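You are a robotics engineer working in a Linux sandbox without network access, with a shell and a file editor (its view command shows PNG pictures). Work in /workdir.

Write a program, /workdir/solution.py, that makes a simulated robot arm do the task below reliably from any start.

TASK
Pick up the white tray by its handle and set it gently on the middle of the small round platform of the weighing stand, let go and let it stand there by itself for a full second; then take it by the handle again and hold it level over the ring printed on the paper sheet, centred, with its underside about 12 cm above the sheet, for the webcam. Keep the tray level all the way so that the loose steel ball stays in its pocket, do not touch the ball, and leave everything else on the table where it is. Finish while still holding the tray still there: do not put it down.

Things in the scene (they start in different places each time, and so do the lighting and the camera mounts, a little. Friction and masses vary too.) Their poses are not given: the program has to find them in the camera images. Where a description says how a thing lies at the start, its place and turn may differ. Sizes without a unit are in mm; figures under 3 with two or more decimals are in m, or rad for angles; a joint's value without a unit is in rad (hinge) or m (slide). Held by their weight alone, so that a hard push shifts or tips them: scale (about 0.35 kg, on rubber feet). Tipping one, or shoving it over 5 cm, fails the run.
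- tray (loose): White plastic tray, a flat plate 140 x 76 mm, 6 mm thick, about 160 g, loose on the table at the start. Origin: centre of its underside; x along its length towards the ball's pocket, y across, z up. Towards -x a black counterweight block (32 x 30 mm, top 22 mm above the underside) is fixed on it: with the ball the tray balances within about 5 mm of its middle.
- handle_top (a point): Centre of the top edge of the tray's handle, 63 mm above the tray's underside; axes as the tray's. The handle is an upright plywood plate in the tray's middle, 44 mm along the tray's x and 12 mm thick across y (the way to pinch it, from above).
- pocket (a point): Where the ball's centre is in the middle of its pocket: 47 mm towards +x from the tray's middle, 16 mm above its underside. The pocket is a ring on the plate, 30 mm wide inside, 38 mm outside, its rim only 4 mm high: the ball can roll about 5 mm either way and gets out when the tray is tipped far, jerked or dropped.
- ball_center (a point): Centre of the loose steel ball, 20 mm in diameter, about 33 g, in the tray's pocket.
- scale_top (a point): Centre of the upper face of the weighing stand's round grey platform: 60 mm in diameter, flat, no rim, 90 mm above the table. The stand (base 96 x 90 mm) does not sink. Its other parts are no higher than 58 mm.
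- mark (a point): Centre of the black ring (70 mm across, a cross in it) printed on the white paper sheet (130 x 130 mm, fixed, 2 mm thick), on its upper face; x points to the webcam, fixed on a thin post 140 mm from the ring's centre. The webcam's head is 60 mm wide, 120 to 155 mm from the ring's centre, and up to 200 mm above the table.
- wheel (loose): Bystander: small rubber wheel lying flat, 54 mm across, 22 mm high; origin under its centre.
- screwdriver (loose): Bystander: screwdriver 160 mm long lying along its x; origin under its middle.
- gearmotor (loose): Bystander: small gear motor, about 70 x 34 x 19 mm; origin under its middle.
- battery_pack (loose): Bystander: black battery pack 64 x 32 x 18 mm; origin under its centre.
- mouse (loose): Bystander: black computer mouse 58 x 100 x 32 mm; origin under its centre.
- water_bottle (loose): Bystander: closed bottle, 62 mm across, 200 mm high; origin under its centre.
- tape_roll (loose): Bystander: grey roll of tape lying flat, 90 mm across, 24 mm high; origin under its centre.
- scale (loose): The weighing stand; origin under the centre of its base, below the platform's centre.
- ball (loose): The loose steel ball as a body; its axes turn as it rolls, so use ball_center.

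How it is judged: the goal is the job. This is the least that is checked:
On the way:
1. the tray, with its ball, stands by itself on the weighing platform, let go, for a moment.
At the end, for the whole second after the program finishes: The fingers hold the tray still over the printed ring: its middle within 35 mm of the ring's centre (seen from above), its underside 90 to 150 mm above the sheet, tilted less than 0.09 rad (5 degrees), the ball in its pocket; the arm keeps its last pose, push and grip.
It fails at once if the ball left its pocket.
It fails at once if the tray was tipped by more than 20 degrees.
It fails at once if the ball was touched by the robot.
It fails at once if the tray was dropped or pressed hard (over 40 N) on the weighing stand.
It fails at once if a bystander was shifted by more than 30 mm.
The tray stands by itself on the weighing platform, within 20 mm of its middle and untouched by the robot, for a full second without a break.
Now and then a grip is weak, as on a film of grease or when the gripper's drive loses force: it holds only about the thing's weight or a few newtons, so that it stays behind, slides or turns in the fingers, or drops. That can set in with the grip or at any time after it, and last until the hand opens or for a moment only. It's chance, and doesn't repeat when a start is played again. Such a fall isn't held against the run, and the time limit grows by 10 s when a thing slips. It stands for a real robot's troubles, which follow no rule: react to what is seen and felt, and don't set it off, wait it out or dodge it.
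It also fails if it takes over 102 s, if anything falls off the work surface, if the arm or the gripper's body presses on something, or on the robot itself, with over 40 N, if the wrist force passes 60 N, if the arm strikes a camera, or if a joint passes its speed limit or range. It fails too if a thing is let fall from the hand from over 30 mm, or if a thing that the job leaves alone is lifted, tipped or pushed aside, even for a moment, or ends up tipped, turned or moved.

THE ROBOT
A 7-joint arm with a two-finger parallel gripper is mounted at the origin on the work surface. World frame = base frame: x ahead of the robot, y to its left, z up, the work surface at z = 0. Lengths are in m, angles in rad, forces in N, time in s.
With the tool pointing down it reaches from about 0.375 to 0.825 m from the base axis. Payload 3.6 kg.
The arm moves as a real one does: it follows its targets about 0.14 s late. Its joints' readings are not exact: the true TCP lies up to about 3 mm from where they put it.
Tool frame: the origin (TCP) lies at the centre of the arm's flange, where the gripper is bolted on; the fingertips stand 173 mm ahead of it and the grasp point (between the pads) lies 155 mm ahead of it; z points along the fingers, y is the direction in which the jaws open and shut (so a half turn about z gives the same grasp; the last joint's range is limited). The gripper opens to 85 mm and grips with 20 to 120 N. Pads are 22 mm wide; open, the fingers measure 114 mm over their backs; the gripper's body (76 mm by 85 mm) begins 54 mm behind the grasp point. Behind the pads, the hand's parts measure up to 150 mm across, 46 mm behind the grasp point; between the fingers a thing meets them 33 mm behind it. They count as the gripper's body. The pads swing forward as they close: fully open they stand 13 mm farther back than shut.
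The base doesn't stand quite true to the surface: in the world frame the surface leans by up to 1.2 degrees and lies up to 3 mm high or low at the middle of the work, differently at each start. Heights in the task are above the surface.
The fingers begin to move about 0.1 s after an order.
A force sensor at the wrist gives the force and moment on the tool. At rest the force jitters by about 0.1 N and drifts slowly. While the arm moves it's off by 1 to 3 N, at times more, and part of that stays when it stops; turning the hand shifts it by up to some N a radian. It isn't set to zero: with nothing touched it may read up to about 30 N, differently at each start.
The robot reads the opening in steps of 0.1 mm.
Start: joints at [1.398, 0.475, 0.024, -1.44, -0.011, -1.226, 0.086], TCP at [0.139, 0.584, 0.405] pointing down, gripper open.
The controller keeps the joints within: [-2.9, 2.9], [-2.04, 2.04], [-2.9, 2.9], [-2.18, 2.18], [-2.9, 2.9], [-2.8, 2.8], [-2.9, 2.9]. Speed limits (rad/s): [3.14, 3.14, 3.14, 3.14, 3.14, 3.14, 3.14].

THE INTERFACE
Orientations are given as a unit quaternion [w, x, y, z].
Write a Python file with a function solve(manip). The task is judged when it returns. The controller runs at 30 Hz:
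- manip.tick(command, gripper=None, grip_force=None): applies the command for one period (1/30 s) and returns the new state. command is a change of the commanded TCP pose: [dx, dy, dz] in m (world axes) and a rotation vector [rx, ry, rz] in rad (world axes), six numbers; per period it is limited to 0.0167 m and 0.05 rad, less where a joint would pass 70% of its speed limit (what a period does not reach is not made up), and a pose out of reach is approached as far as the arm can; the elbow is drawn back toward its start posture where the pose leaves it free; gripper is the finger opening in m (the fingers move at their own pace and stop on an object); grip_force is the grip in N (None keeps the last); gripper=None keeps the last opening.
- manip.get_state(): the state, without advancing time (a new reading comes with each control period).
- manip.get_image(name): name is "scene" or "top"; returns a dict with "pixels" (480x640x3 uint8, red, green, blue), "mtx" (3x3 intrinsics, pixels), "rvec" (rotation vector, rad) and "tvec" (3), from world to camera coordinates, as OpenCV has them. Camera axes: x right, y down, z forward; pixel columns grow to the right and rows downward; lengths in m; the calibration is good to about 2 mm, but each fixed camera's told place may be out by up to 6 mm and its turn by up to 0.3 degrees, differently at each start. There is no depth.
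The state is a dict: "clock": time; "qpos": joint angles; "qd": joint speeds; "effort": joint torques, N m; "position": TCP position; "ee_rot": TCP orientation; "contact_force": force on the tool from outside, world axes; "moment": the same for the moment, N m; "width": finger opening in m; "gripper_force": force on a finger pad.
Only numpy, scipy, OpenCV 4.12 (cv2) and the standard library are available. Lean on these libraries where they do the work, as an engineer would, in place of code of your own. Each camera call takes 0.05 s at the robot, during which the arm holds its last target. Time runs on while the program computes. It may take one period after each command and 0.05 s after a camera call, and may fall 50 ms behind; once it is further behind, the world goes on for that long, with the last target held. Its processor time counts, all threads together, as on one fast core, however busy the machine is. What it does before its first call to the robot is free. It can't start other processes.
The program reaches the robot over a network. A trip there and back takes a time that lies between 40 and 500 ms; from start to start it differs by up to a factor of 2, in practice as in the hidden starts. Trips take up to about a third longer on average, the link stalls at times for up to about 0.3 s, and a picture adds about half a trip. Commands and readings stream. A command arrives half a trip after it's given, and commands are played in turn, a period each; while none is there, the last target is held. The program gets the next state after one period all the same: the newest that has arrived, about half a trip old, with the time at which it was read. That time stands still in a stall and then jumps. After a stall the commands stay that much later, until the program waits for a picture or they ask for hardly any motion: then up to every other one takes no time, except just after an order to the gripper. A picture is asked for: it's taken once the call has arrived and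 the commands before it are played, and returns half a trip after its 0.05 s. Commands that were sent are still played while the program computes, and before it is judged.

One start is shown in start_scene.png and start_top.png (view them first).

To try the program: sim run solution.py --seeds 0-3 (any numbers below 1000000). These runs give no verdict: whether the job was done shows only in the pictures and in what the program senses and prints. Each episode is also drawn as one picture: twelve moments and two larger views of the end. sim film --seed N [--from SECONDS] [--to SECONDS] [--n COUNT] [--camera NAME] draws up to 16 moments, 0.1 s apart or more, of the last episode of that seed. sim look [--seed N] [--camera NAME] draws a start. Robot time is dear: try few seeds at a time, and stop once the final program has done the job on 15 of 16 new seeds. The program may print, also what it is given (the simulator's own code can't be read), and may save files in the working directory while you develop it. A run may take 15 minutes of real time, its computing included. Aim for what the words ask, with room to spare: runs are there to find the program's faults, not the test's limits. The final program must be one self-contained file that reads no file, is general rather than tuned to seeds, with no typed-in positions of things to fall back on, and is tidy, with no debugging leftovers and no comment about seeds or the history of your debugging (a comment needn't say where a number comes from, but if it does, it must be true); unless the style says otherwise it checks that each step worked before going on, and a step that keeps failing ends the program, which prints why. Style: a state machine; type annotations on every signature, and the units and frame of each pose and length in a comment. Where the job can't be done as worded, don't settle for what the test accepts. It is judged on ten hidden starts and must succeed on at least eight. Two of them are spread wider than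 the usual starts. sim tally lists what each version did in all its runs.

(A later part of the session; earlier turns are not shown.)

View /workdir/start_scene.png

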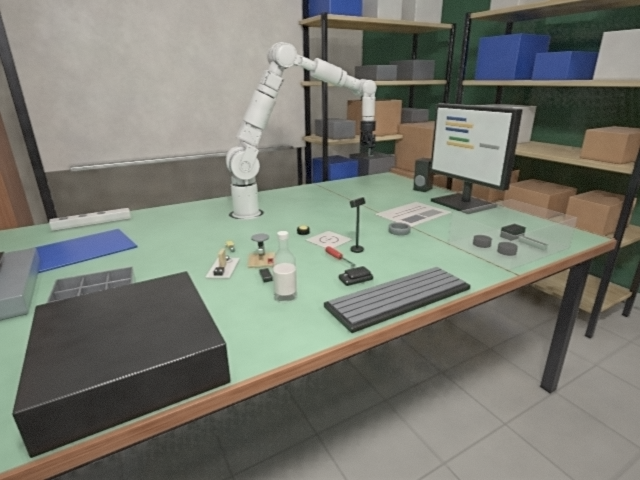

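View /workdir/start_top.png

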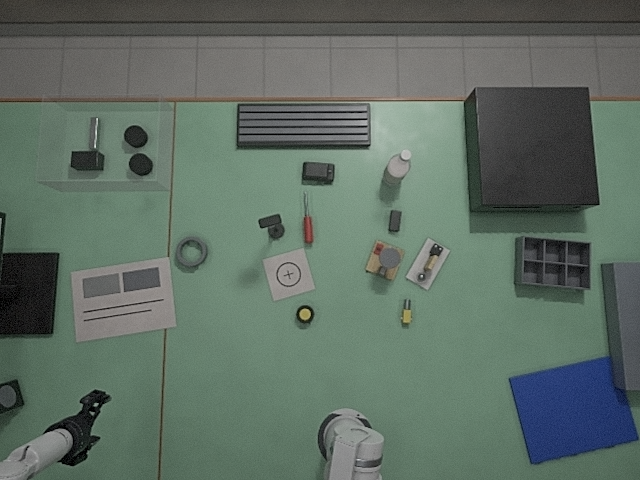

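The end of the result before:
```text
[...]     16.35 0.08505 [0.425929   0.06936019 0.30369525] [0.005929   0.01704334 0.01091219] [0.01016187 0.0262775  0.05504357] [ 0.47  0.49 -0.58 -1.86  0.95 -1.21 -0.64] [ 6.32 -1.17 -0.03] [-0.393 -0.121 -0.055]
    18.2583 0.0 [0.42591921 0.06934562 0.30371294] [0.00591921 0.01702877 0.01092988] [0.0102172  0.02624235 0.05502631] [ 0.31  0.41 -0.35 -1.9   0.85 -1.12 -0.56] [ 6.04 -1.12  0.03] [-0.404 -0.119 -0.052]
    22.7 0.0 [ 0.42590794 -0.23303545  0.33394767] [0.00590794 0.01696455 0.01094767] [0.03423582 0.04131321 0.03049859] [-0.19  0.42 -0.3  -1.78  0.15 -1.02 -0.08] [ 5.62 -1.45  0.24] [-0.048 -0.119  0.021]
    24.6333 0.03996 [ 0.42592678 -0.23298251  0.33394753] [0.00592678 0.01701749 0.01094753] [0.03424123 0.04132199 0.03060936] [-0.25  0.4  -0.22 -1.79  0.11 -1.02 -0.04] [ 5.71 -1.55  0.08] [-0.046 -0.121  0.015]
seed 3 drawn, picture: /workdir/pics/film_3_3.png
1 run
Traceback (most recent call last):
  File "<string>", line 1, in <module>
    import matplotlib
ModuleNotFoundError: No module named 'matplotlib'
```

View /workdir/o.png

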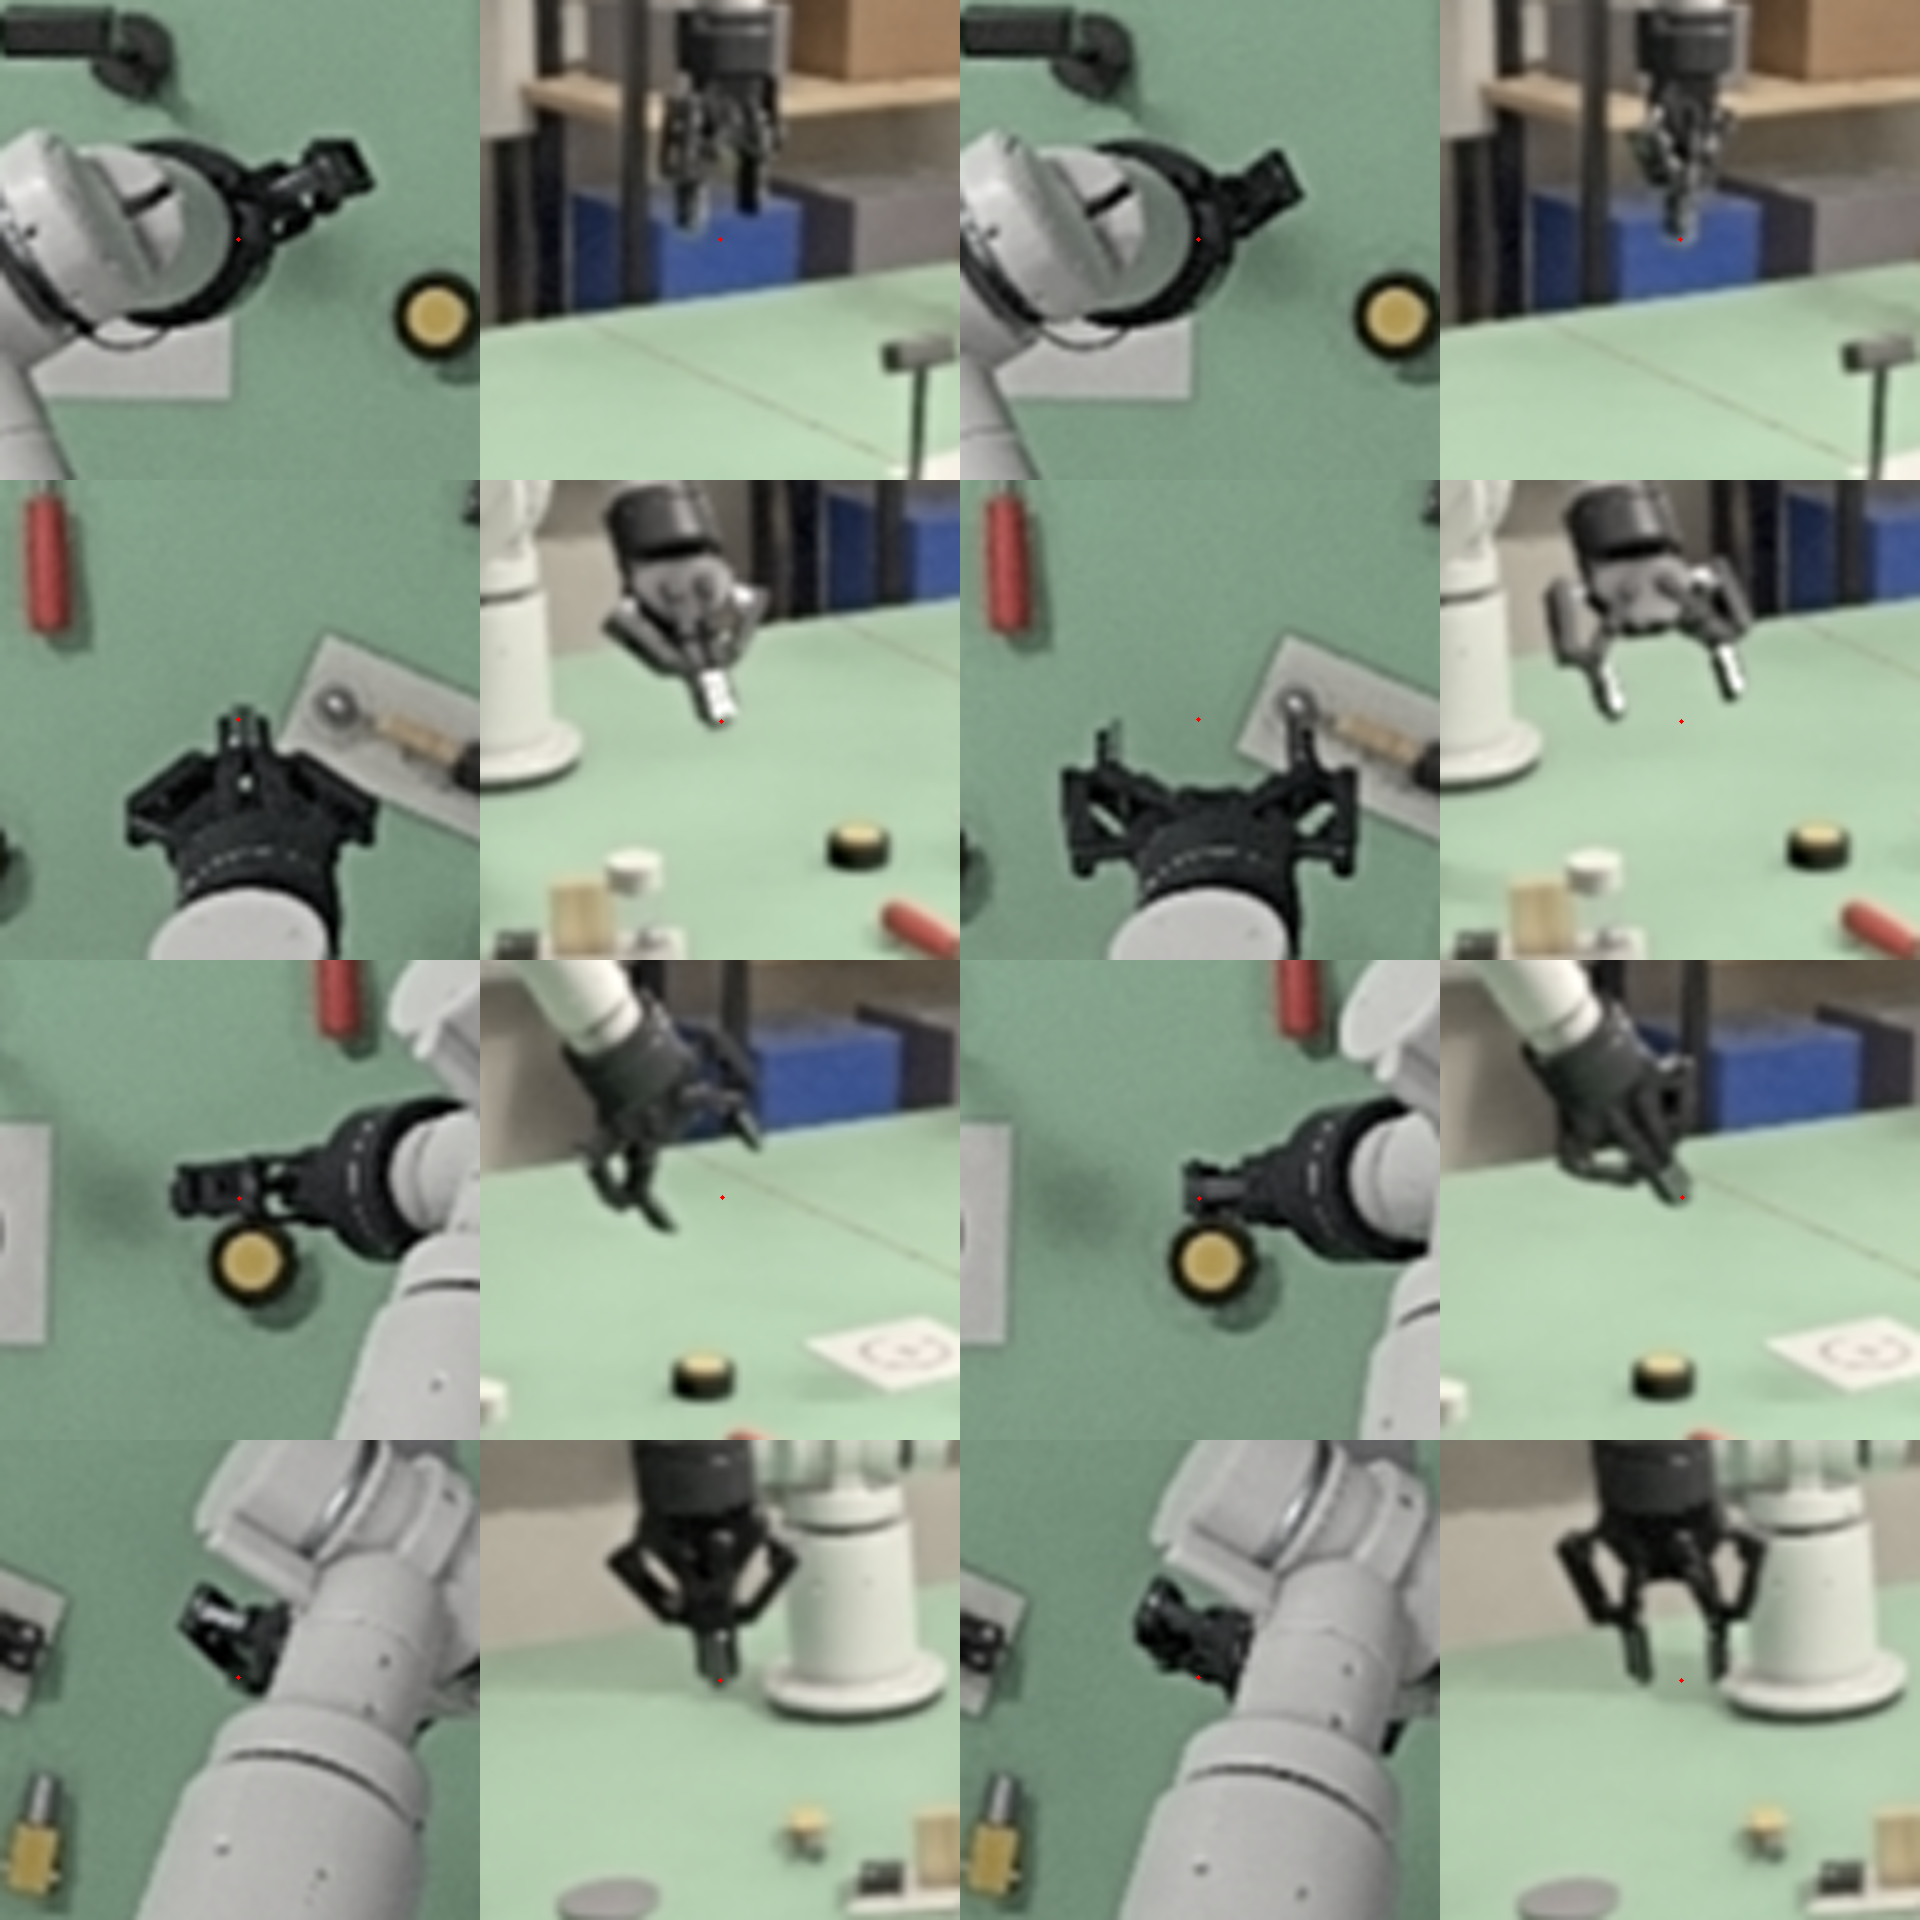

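```bash
cd /workdir; cat > p1.py <<'E'
"""Weigh the tray on the stand, then hold it over the printed ring.

Units are m, rad, N and s. Poses are in the world (robot base) frame unless a
comment names another frame; "px" means image pixels.

Things are found by correlation in the top picture and then measured by fitting
drawn models to the pictures. The robot's own fingertips calibrate the cameras.
"""
from __future__ import annotations

import itertools
from dataclasses import dataclass, replace
from enum import Enum, auto
from typing import Any, Callable, Iterable, Sequence

import cv2
import numpy as np
from scipy.optimize import least_squares
from scipy.spatial.transform import Rotation

Array = np.ndarray
Model = list[Array]  # convex point sets (m, world), to be painted in this order

cv2.setNumThreads(1)

# Things: lengths in m; tray parts as (low corner, high corner) in the tray frame.
PLATE = ((-0.070, -0.038, 0.0), (0.070, 0.038, 0.006))
BLOCK = ((-0.063, -0.015, 0.006), (-0.031, 0.015, 0.022))
HANDLE = ((-0.022, -0.006, 0.006), (0.022, 0.006, 0.063))
BALL = np.array([0.047, 0.0, 0.016])  # m, centre, tray frame
BALL_RADIUS = 0.010
HANDLE_THICKNESS = 0.012
PLATFORM_HEIGHT = 0.090  # m above the surface
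PLATFORM_RADIUS = 0.030
SHEET_HEIGHT = 0.002  # m above the surface
SHEET_HALF = 0.065
RING_RADIUS = 0.035
WEBCAM_DISTANCE = 0.140  # m from the ring's centre
TALLEST = 0.200  # m above the surface: webcam and bottle

# Hand: lengths in m along the tool's z axis from the TCP.
TIP_REACH = 0.173
PAD_LENGTH = 0.038

# Area searched for things (m, world), and the cell size of its maps (m).
MAP_X = (0.25, 1.00)
MAP_Y = (-0.60, 0.60)
MAP_CELL = 0.003

UP = np.array([0.0, 0.0, 1.0])


class StepFailed(Exception):
    """A step did not work; the message says why."""


# --------------------------------------------------------------------------- geometry

@dataclass(frozen=True)
class Pose:
    """A frame: origin (m) and orientation in its parent frame."""

    position: Array
    rotation: Rotation

    def apply(self, points: Array) -> Array:
        """Take points (m) from this frame to the parent frame."""
        return points @ self.rotation.as_matrix().T + self.position

    def __matmul__(self, child: Pose) -> Pose:
        return Pose(self.apply(child.position), self.rotation * child.rotation)

    def inverse(self) -> Pose:
        return Pose(-self.rotation.inv().apply(self.position), self.rotation.inv())

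    def moved(self, offset: Array) -> Pose:
        """The same frame shifted by offset (m, parent axes)."""
        return Pose(self.position + offset, self.rotation)

    @property
    def yaw(self) -> float:
        """Heading of the x axis (rad, about the parent's z)."""
        x_axis = self.rotation.as_matrix()[:, 0]
        return float(np.arctan2(x_axis[1], x_axis[0]))


def flat_pose(position: Sequence[float], yaw: float) -> Pose:
    """A level frame at position (m, world) with the given heading (rad)."""
    return Pose(np.array(position, float), Rotation.from_rotvec(yaw * UP))


def box(low: Sequence[float], high: Sequence[float]) -> Array:
    """The corners (m) of an axis-aligned box; the odd rows are its top face."""
    return np.array(list(itertools.product(*zip(low, high))))


def circle(centre: Array, radius: float) -> Array:
    """Points (m) on a level circle, in the frame of its centre."""
    angles = np.linspace(0.0, 2 * np.pi, 20, endpoint=False)
    return centre + radius * np.c_[np.cos(angles), np.sin(angles), np.zeros(20)]


# --------------------------------------------------------------------------- pictures

@dataclass(frozen=True)
class View:
    """A picture and the camera that took it."""

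    rgb: Array  # float32, 0..255
    matrix: Array  # intrinsics, px
    rotation: Array  # world to camera
    translation: Array  # m, world to camera
    shift: Array  # px, correction added to every projection

    @property
    def origin(self) -> Array:
        """The camera's centre (m, world)."""
        return -self.rotation.T @ self.translation

    def project(self, points: Array) -> Array:
        """Pixels (column, row) of points (m, world)."""
        rays = (points @ self.rotation.T + self.translation) @ self.matrix.T
        return rays[..., :2] / rays[..., 2:] + self.shift

    def on_level(self, pixel: Array, z: float) -> Array:
        """The point (m, world) at height z (m, world) that a pixel shows."""
        ray = self.rotation.T @ np.linalg.solve(self.matrix, np.r_[pixel - self.shift, 1.0])
        return self.origin + ray * (z - self.origin[2]) / ray[2]


def tray_model(pose: Pose, view: View, hand: Pose | None = None, width: float = 0.0) -> Model:
    """The tray at pose (world); with hand (TCP, world), also fingers opened to width (m)."""
    plate, block, handle = (pose.apply(box(*part)) for part in (PLATE, BLOCK, HANDLE))
    ball = pose.apply(BALL) + circle(np.zeros(3), BALL_RADIUS) @ view.rotation
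    parts = [[block, block[1::2]], [handle, handle[1::2]], [ball]]
    if hand is not None:
        for side in (-1, 1):
            finger = box((-0.011, side * width / 2, TIP_REACH - 0.060),
                         (0.011, side * (width / 2 + 0.009), TIP_REACH))
            parts.append([hand.apply(finger)])
    parts.sort(key=lambda part: -np.linalg.norm((part[0].mean(0) - view.origin)[:2]))
    return [plate, plate[1::2], *itertools.chain(*parts)]


def platform_model(centre: Array) -> Model:
    """The platform whose upper face is centred at centre (m, world)."""
    face = circle(centre, PLATFORM_RADIUS)
    return [np.vstack([face, face - 0.004 * UP]), face]


def sheet_model(pose: Pose) -> Model:
    """The sheet and its ring, for the mark at pose (world)."""
    paper = box((-SHEET_HALF, -SHEET_HALF, 0.0), (SHEET_HALF, SHEET_HALF, 0.0))[1::2]
    return [pose.apply(paper), circle(pose.position, RING_RADIUS),
            circle(pose.position, RING_RADIUS - 0.003)]


def fingertip_model(hand: Pose, view: View) -> Model:
    """The shut pads and their faces that the camera sees, for the TCP at hand (world)."""
    corners = box((-0.011, -0.008, TIP_REACH - PAD_LENGTH - 0.02), (0.011, 0.008, TIP_REACH))
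    camera = hand.inverse().apply(view.origin)  # m, tool frame
    faces = [corners[corners[:, axis] * camera[axis] > 0] for axis in (0, 1)]
    return [hand.apply(points) for points in (corners, *faces)]


def depth_inside(outline: Array, pixels: Array) -> Array:
    """How far (px) each pixel lies inside the convex hull of outline (px); negative outside."""
    hull = outline[cv2.convexHull(outline.astype(np.float32), returnPoints=False).ravel()]
    edges = np.roll(hull, -1, axis=0) - hull
    normals = np.c_[-edges[:, 1], edges[:, 0]] / (np.hypot(*edges.T)[:, None] + 1e-9)
    return (normals @ pixels.T - np.sum(normals * hull, axis=1)[:, None]).min(axis=0)


class Patch:
    """The pixels on and around a model, for comparing drawn models with the picture.

    Each part of a model takes the colour that suits the picture best, so the
    lighting does not matter. The background is a blend of colours that varies
    around the patch, and of an earlier picture if there is one.
    """

    COLOUR_AXES = np.array([[0.3, 0.6, 0.1], [1.0, -1.0, 0.0], [0.0, -1.0, 1.0]]).T
    SECTORS = 8

    def __init__(self, view: View, extent: Array, margin: float, earlier: View | None) -> None:
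        """Cover the points extent (m, world) and margin (px) around them."""
        outline = view.project(extent)
        low = np.maximum(outline.min(0) - margin, 0).astype(int)
        high = np.minimum(outline.max(0) + margin + 2, view.rgb.shape[1::-1]).astype(int)
        pixels = np.mgrid[low[0]:high[0], low[1]:high[1]].reshape(2, -1).T
        self.view = view
        self.pixels = pixels[depth_inside(outline, pixels) > -margin]
        if len(self.pixels) < 30:
            raise StepFailed("a thing lies outside the picture")
        columns, rows = self.pixels.T
        self.colours = view.rgb[rows, columns] @ self.COLOUR_AXES
        offsets = (self.pixels - self.pixels.mean(0)) / self.pixels.std(0)
        bearing = np.arctan2(offsets[:, 1], offsets[:, 0]) / (2 * np.pi) * self.SECTORS
        apart = (bearing[:, None] - np.arange(self.SECTORS) + 1) % self.SECTORS - 1
        self.background = np.maximum(1 - np.abs(apart), 0)
        if earlier is not None:
            self.background = np.c_[self.background, earlier.rgb[rows, columns] / 255]
        self.contrast = np.sum(self.residual([]) ** 2)

    def residual(self, model: Model) -> Array:
        """Picture minus drawn model, per pixel and colour axis."""
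        clear = np.ones(len(self.pixels))
        layers = []
        for points in reversed(model):
            cover = 0.5 + 0.5 * np.tanh(1.5 * depth_inside(self.view.project(points), self.pixels))
            layers.append(clear * cover)
            clear = clear * (1 - cover)
        basis = np.column_stack([*layers, self.background * clear[:, None]])
        normal = basis.T @ basis + 1e-3 * np.eye(basis.shape[1])
        return (self.colours - basis @ np.linalg.solve(normal, basis.T @ self.colours)).ravel()

    def score(self, model: Model) -> float:
        """The share (0..1) of the patch's contrast that the model explains."""
        return float(1 - np.sum(self.residual(model) ** 2) / self.contrast)


def fit_model(view: View, draw: Callable[[Array], Model], starts: Iterable[Sequence[float]],
              step: Sequence[float], earlier: View | None = None,
              shown: Callable[[Array], Array] | None = None) -> tuple[Array, float]:
    """Refine the best of starts so that draw(parameters) matches the picture.

    step is a typical change of each parameter, in that parameter's unit;
    shown(parameters) gives points (m, world) that span the part to be compared,
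    by default the whole model. Returns the parameters and their score (0..1).
    """
    def patch_at(values: Array) -> Patch:
        return Patch(view, shown(values) if shown else np.vstack(draw(values)), 3.5, earlier)

    scale = np.array(step)
    best = max((np.array(start, float) for start in starts),
               key=lambda values: patch_at(values).score(draw(values)))
    for _ in range(2):
        patch = patch_at(best)
        change = least_squares(lambda x: patch.residual(draw(best + x * scale)),
                               np.zeros(len(scale)), loss="soft_l1", f_scale=12.0,
                               ftol=1e-3, xtol=1e-2, max_nfev=10).x
        best = best + change * scale
    return best, patch_at(best).score(draw(best))


def colour_at(view: View, points: Array) -> Array:
    """The red, green and blue that the picture shows at points (m, world)."""
    pixels = view.project(np.atleast_2d(points)).astype(np.float32)
    return cv2.remap(view.rgb, pixels[None], None, cv2.INTER_LINEAR,
                     borderMode=cv2.BORDER_REPLICATE)[0]


def greenness(rgb: Array) -> Array:
    """How much green exceeds red and blue, as a share of the brightness."""
    return (rgb[..., 1] - (rgb[..., 0] + rgb[..., 2]) / 2) / (rgb.mean(axis=-1) + 10)


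class Finder:
    """Finds things in a picture from the top camera, taking the surface to be at z = 0."""

    def __init__(self, view: View) -> None:
        self.view = view
        self.grid = np.stack(np.meshgrid(np.arange(*MAP_X, MAP_CELL), np.arange(*MAP_Y, MAP_CELL),
                                         indexing="ij"), axis=-1)  # m, world x and y
        rgb = cv2.GaussianBlur(view.rgb, (0, 0), 0.7)
        table = np.median(self.flatten(rgb, 0.0)[::4, ::4].reshape(-1, 3), axis=0)
        on_table = greenness(rgb) > 0.6 * greenness(table)
        weight = cv2.GaussianBlur(np.float32(on_table), (0, 0), 20) + 1e-3
        lighting = (cv2.GaussianBlur(rgb.mean(axis=2) * on_table, (0, 0), 20)
                    + 1e-3 * table.mean()) / weight
        brightness = rgb.mean(axis=2) / lighting
        neutral = np.clip(2.0 - 3.0 * greenness(rgb) / greenness(table), 0, 1)
        warmth = (rgb[..., 0] - rgb[..., 2]) / (rgb.mean(axis=2) + 10)
        # Memberships (0..1) of each pixel in the colour classes.
        self.wood = np.clip((warmth - 0.12) / 0.12, 0, 1)
        self.dark = np.clip((0.7 - brightness) / 0.2, 0, 1)
        self.grey = neutral * (1 - self.wood) * (1 - self.dark)
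        self.white = self.grey * np.clip((brightness - 0.75) / 0.2, 0, 1)
        self.cluttered = np.maximum(neutral, self.dark)
        self.brightness = brightness

    def flatten(self, image: Array, z: float) -> Array:
        """Resample an image onto the map's cells at height z (m, world)."""
        points = np.dstack([self.grid, np.full(self.grid.shape[:2], z)])
        return cv2.remap(np.float32(image), np.float32(self.view.project(points)), None,
                         cv2.INTER_LINEAR)

    @staticmethod
    def kernel_axes(reach: float, yaw: float = 0.0) -> tuple[Array, Array]:
        """Coordinates (m) of a kernel's cells out to reach (m), in a frame turned by yaw."""
        cells = int(reach / MAP_CELL) + 1
        x, y = np.mgrid[-cells:cells + 1, -cells:cells + 1] * MAP_CELL
        return x * np.cos(yaw) + y * np.sin(yaw), y * np.cos(yaw) - x * np.sin(yaw)

    def band_mean(self, image: Array, z: float, inner: float, outer: float) -> Array:
        """Map of the image's mean between two radii (m) around each cell at height z (m)."""
        radius = np.hypot(*self.kernel_axes(outer))
        band = np.float32((radius >= inner) & (radius <= outer))
        return cv2.filter2D(self.flatten(image, z), -1, band / band.sum())

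    def peak(self, scores: Array) -> Array:
        """The place (m, world x and y) of a map's highest cell."""
        return self.grid[np.unravel_index(np.argmax(scores), scores.shape)]

    def distance_to(self, point: Array) -> Array:
        """Map of the distance (m) from a point (m, world), seen from above."""
        return np.linalg.norm(self.grid - point[:2], axis=-1)

    def mark(self) -> Pose:
        """The ring's centre (world); its heading is right but for quarter turns."""
        paper = np.minimum(self.band_mean(self.white, SHEET_HEIGHT, 0.042, 0.060),
                           self.band_mean(self.white, SHEET_HEIGHT, 0.0, 0.027))
        line = (self.band_mean(self.brightness, SHEET_HEIGHT, 0.040, 0.046)
                - self.band_mean(self.brightness, SHEET_HEIGHT, 0.031, 0.036))
        x, y = self.peak(paper * line)
        starts = [(x, y, yaw) for yaw in np.arange(0.0, np.pi / 2, 0.13)]
        (x, y, yaw), score = fit_model(
            self.view, lambda v: sheet_model(flat_pose((v[0], v[1], SHEET_HEIGHT), v[2])),
            starts, (0.002, 0.002, 0.03))
        print('mark', round(score, 2))  #DBG
        if score < 0.4:
            raise StepFailed("the printed ring is not to be seen")
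        return flat_pose((x, y, SHEET_HEIGHT), yaw)

    def platform(self) -> Array:
        """The centre (m, world) of the platform's upper face: a grey disc over a wooden base."""
        disc = (self.band_mean(self.grey, PLATFORM_HEIGHT, 0.0, 0.027)
                - 0.7 * self.band_mean(self.grey, PLATFORM_HEIGHT, 0.033, 0.042))
        scores = disc * np.minimum(self.band_mean(self.wood, 0.01, 0.0, 0.055), 0.25) / 0.25
        (x, y), score = fit_model(self.view, lambda v: platform_model(np.r_[v, PLATFORM_HEIGHT]),
                                  [self.peak(scores)], (0.002, 0.002))
        print('platform', round(scores.max(), 2), round(score, 2))  #DBG
        if scores.max() < 0.3 or score < 0.2:
            raise StepFailed("the weighing platform is not to be seen")
        return np.array([x, y, PLATFORM_HEIGHT])

    def tray(self, z: float = 0.0) -> Pose:
        """The tray's pose (world), supposing that it lies flat with its underside at z (m)."""
        white, dark = self.flatten(self.white, z + 0.006), self.flatten(self.dark, z + 0.018)
        wood = self.flatten(self.wood, z + 0.050)
        yaws = np.arange(0.0, 2 * np.pi, np.pi / 18)
        scores = []
        for yaw in yaws:
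            x, y = self.kernel_axes(0.095, yaw)
            inside = np.minimum(PLATE[1][0] - np.abs(x), PLATE[1][1] - np.abs(y))  # m
            plate, border, block, handle = (np.float32(mask / mask.sum()) for mask in (
                (inside > 0.002) & (np.abs(y) > 0.018), (inside < -0.003) & (inside > -0.012),
                (np.abs(x + BALL[0]) < 0.014) & (np.abs(y) < 0.013),
                (np.abs(x) < 0.020) & (np.abs(y) < 0.005)))
            scores.append(np.maximum(cv2.filter2D(white, -1, plate - 0.5 * border), 0)
                          * (0.2 + cv2.filter2D(dark, -1, block))
                          * (0.5 + cv2.filter2D(wood, -1, handle)))
        turn, row, column = np.unravel_index(np.argmax(scores), np.shape(scores))
        (x, y, yaw), score = fit_model(
            self.view, lambda v: tray_model(flat_pose((v[0], v[1], z), v[2]), self.view),
            [(*self.grid[row, column], yaws[turn])], (0.002, 0.002, 0.03))
        print('tray', round(np.max(scores), 2), round(np.max(np.max(scores, 0) * (self.distance_to(np.r_[x, y]) > .06)), 2), round(score, 2))  #DBG
        if np.max(scores) < 0.3 or score < 0.45:
            raise StepFailed("the tray is not to be seen lying flat")
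        return flat_pose((x, y, z), yaw)

    def tall_things(self, mark: Pose, tray: Pose) -> Array | None:
        """The places (m, world x and y) of webcam and bottle; None if either is not seen."""
        sides = mark.apply(WEBCAM_DISTANCE * np.array([[1, 0, 0], [0, 1, 0], [-1, 0, 0], [0, -1, 0]]))
        post = np.minimum(self.band_mean(self.cluttered, 0.005, 0.0, 0.018),
                          self.band_mean(self.cluttered, TALLEST - 0.010, 0.0, 0.010))
        webcams = [side[:2] for side in sides if post[self.distance_to(side) < 0.008].max() > 0.7]
        bottle = (np.minimum.reduce([self.band_mean(self.white, z, 0.0, radius) for z, radius in
                                     ((0.04, 0.024), (0.11, 0.024), (TALLEST, 0.011))])
                  - self.band_mean(self.white, 0.09, 0.060, 0.075))
        bottle *= (self.distance_to(mark.position) > 0.09) & (self.distance_to(tray.position) > 0.07)
        print('tall', len(webcams), round(bottle.max(), 2), round((bottle * (self.distance_to(self.peak(bottle)) > .07)).max(), 2))  #DBG
        if not webcams or bottle.max() < 0.45:
            return None
        return np.array([*webcams, self.peak(bottle)])
E
cat > t1.py <<'E'
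from p1 import *
import pickle,time,glob
d=pickle.load(open(glob.glob('data/c0*')[0],'rb'))['top'][0]
def mk(d,px=None): return View(np.float32(d['pixels'] if px is None else px),d['mtx'],cv2.Rodrigues(d['rvec'])[0],d['tvec'],np.zeros(2))
def overlay(v,model,c,n=64,k=5):
    u=v.project(c).round()
    im=cv2.resize(cv2.getRectSubPix(np.uint8(v.rgb),(n,n),tuple(u-.5)),None,fx=k,fy=k,interpolation=cv2.INTER_CUBIC)
    for p in model:
        h=cv2.convexHull(np.float32((v.project(p)-u+n/2+.5)*k-.5))
        cv2.polylines(im,[np.int32(h*16)],True,(255,0,0),1,cv2.LINE_AA,4)
    return im
if __name__=='__main__':
  out=[]
  for i in list(range(1,9))+list(range(11,27)):
    v=mk(d,cv2.imread('pics/look_%d.png'%i)[...,::-1]);t0=time.process_time()
    print('--',i);f=Finder(v)
    try:
        m=f.mark();p=f.platform();t=f.tray();o=f.tall_things(m,t)
    except StepFailed as e: print(e);continue
    print(time.process_time()-t0,m.position.round(2),p.round(2),t.position.round(2),None if o is None else o.round(2).tolist())
    out.append(np.hstack([overlay(v,tray_model(t,v),t.position),overlay(v,platform_model(p),p,40,8)[:,40:-40]]))
  while len(out)%4: out.append(out[0]*0)
  cv2.imwrite('o.png',np.vstack([np.hstack(out[i:i+4]) for i in range(0,len(out),4)])[...,::-1])
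E
OMP_NUM_THREADS=1 python3 t1.py | tr '\n' ' ' | sed 's/-- /\n/g'
```

View /workdir/o.png

```text

1 mark 0.71 platform 0.88 0.59 tray 1.09 0.41 0.38 the tray is not to be seen lying flat 
2 mark 0.74 platform 0.91 0.66 tray 1.3 0.26 0.66 tall 2 0.9 0.6 0.7468192570000001 [0.43 0.33 0.  ] [ 0.56 -0.36  0.09] [ 0.47 -0.11  0.  ] [[0.43, 0.47], [0.57, 0.33], [0.78, -0.2]] 
3 mark 0.74 platform 0.91 0.53 tray 1.26 0.33 0.58 tall 1 0.97 0.6 0.7327938620000001 [ 0.49 -0.33  0.  ] [ 0.61 -0.02  0.09] [0.54 0.32 0.  ] [[0.63, -0.33], [0.81, -0.17]] 
4 mark 0.69 platform 0.85 0.46 tray 1.07 0.22 0.73 tall 1 1.0 0.5 0.720163887 [0.57 0.01 0.  ] [0.52 0.41 0.09] [ 0.55 -0.35  0.  ] [[0.71, -0.02], [0.75, -0.11]] 
5 mark 0.65 platform 0.85 0.52 tray 0.77 0.36 0.34 the tray is not to be seen lying flat 
6 mark 0.54 platform 0.87 0.66 tray 1.22 0.26 0.5 tall 2 0.9 0.6 0.7044683099999998 [0.45 0.37 0.  ] [0.6  0.02 0.09] [ 0.43 -0.34  0.  ] [[0.48, 0.5], [0.59, 0.34], [0.78, -0.22]] 
7 mark 0.66 platform 0.91 0.38 tray 1.26 0.26 0.57 tall 1 0.95 0.6 0.7201292160000001 [ 0.59 -0.06  0.  ] [ 0.34 -0.25  0.09] [0.48 0.33 0.  ] [[0.73, -0.09], [0.79, -0.18]] 
8 mark 0.71 platform 0.87 0.52 tray 1.03 0.4 0.68 tall 1 0.98 0.55 0.7017856199999999 [0.45 0.15 0.  ] [ 0.58 -0.09  0.09] [ 0.51 -0.36  0.  ] [[0.58, 0.11], [0.81, -0.12]] 
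11 mark 0.67 platform 0.81 0.52 tray 0.95 0.18 0.62 tall 1 0.97 0.74 0.7247395179999998 [0.67 0.26 0.  ] [ 0.55 -0.03  0.09] [ 0.41 -0.3   0.  ] [[0.81, 0.24], [0.76, -0.22]] 
12 mark 0.73 platform 0.93 0.79 tray 1.11 0.4 0.65 tall 1 0.92 0.6 0.7102200640000005 [ 0.49 -0.04  0.  ] [ 0.46 -0.4   0.09] [0.57 0.25 0.  ] [[0.63, -0.04], [0.74, -0.17]] 
13 mark 0.59 platform 0.83 0.81 tray 0.86 0.37 0.38 the tray is not to be seen lying flat 
14 mark 0.67 platform 0.85 0.57 tray 1.0 0.14 0.59 tall 1 0.95 0.58 0.7140823650000012 [0.48 0.31 0.  ] [ 0.58 -0.09  0.09] [ 0.51 -0.26  0.  ] [[0.62, 0.35], [0.81, -0.15]] 
15 mark 0.53 platform 0.84 0.65 tray 0.87 0.21 0.51 tall 1 0.69 0.6 0.725241789 [0.54 0.32 0.  ] [ 0.49 -0.29  0.09] [0.63 0.02 0.  ] [[0.67, 0.26], [0.8, -0.21]] 
16 mark 0.71 platform 0.77 0.73 tray 1.01 0.22 0.5 tall 1 0.84 0.6 0.7108378430000002 [ 0.62 -0.08  0.  ] [ 0.59 -0.3   0.09] [0.63 0.3  0.  ] [[0.76, -0.04], [0.79, -0.17]] 
17 mark 0.7 platform 0.84 0.63 tray 0.69 0.5 0.6 tall 1 0.86 0.6 0.7108585240000007 [0.44 0.18 0.  ] [ 0.58 -0.08  0.09] [ 0.44 -0.27  0.  ] [[0.58, 0.21], [0.8, -0.11]] 
18 mark 0.64 platform 0.84 0.42 tray 0.85 0.2 0.48 tall 1 0.96 0.52 0.6902515950000012 [ 0.56 -0.07  0.  ] [ 0.53 -0.45  0.09] [0.58 0.29 0.  ] [[0.7, -0.06], [0.8, -0.16]] 
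19 mark 0.7 platform 0.88 0.53 tray 1.34 0.22 0.52 tall 1 0.99 0.6 0.6962721980000008 [ 0.58 -0.05  0.  ] [ 0.57 -0.24  0.09] [0.5  0.34 0.  ] [[0.72, -0.03], [0.8, -0.13]] 
20 mark 0.71 platform 0.61 0.29 tray 0.91 0.38 0.46 tall 1 0.94 0.6 0.6817820020000003 [0.39 0.21 0.  ] [ 0.39 -0.35  0.09] [0.47 0.02 0.  ] [[0.53, 0.21], [0.75, -0.08]] 
21 mark 0.71 platform 0.85 0.67 tray 1.16 0.16 0.44 the tray is not to be seen lying flat 
22 mark 0.48 platform 0.83 0.61 tray 1.12 0.39 0.47 tall 1 0.92 0.59 0.6783936209999997 [ 0.54 -0.    0.  ] [0.42 0.18 0.09] [ 0.67 -0.21  0.  ] [[0.67, 0.02], [0.75, -0.06]] 
23 mark 0.61 platform 0.88 0.78 tray 1.26 0.16 0.46 tall 1 0.97 0.59 0.7107483629999987 [0.49 0.03 0.  ] [0.48 0.33 0.09] [ 0.49 -0.2   0.  ] [[0.62, -0.02], [0.77, -0.16]] 
24 mark 0.66 platform 0.88 0.68 tray 1.14 0.21 0.51 tall 1 0.66 0.61 0.7093313130000016 [ 0.46 -0.26  0.  ] [ 0.48 -0.01  0.09] [0.54 0.25 0.  ] [[0.6, -0.29], [0.8, -0.24]] 
25 mark 0.69 platform 0.88 0.6 tray 1.11 0.46 0.38 the tray is not to be seen lying flat 
26 mark 0.74 platform 0.7 0.65 tray 0.73 0.23 0.43 the tray is not to be seen lying flat
```

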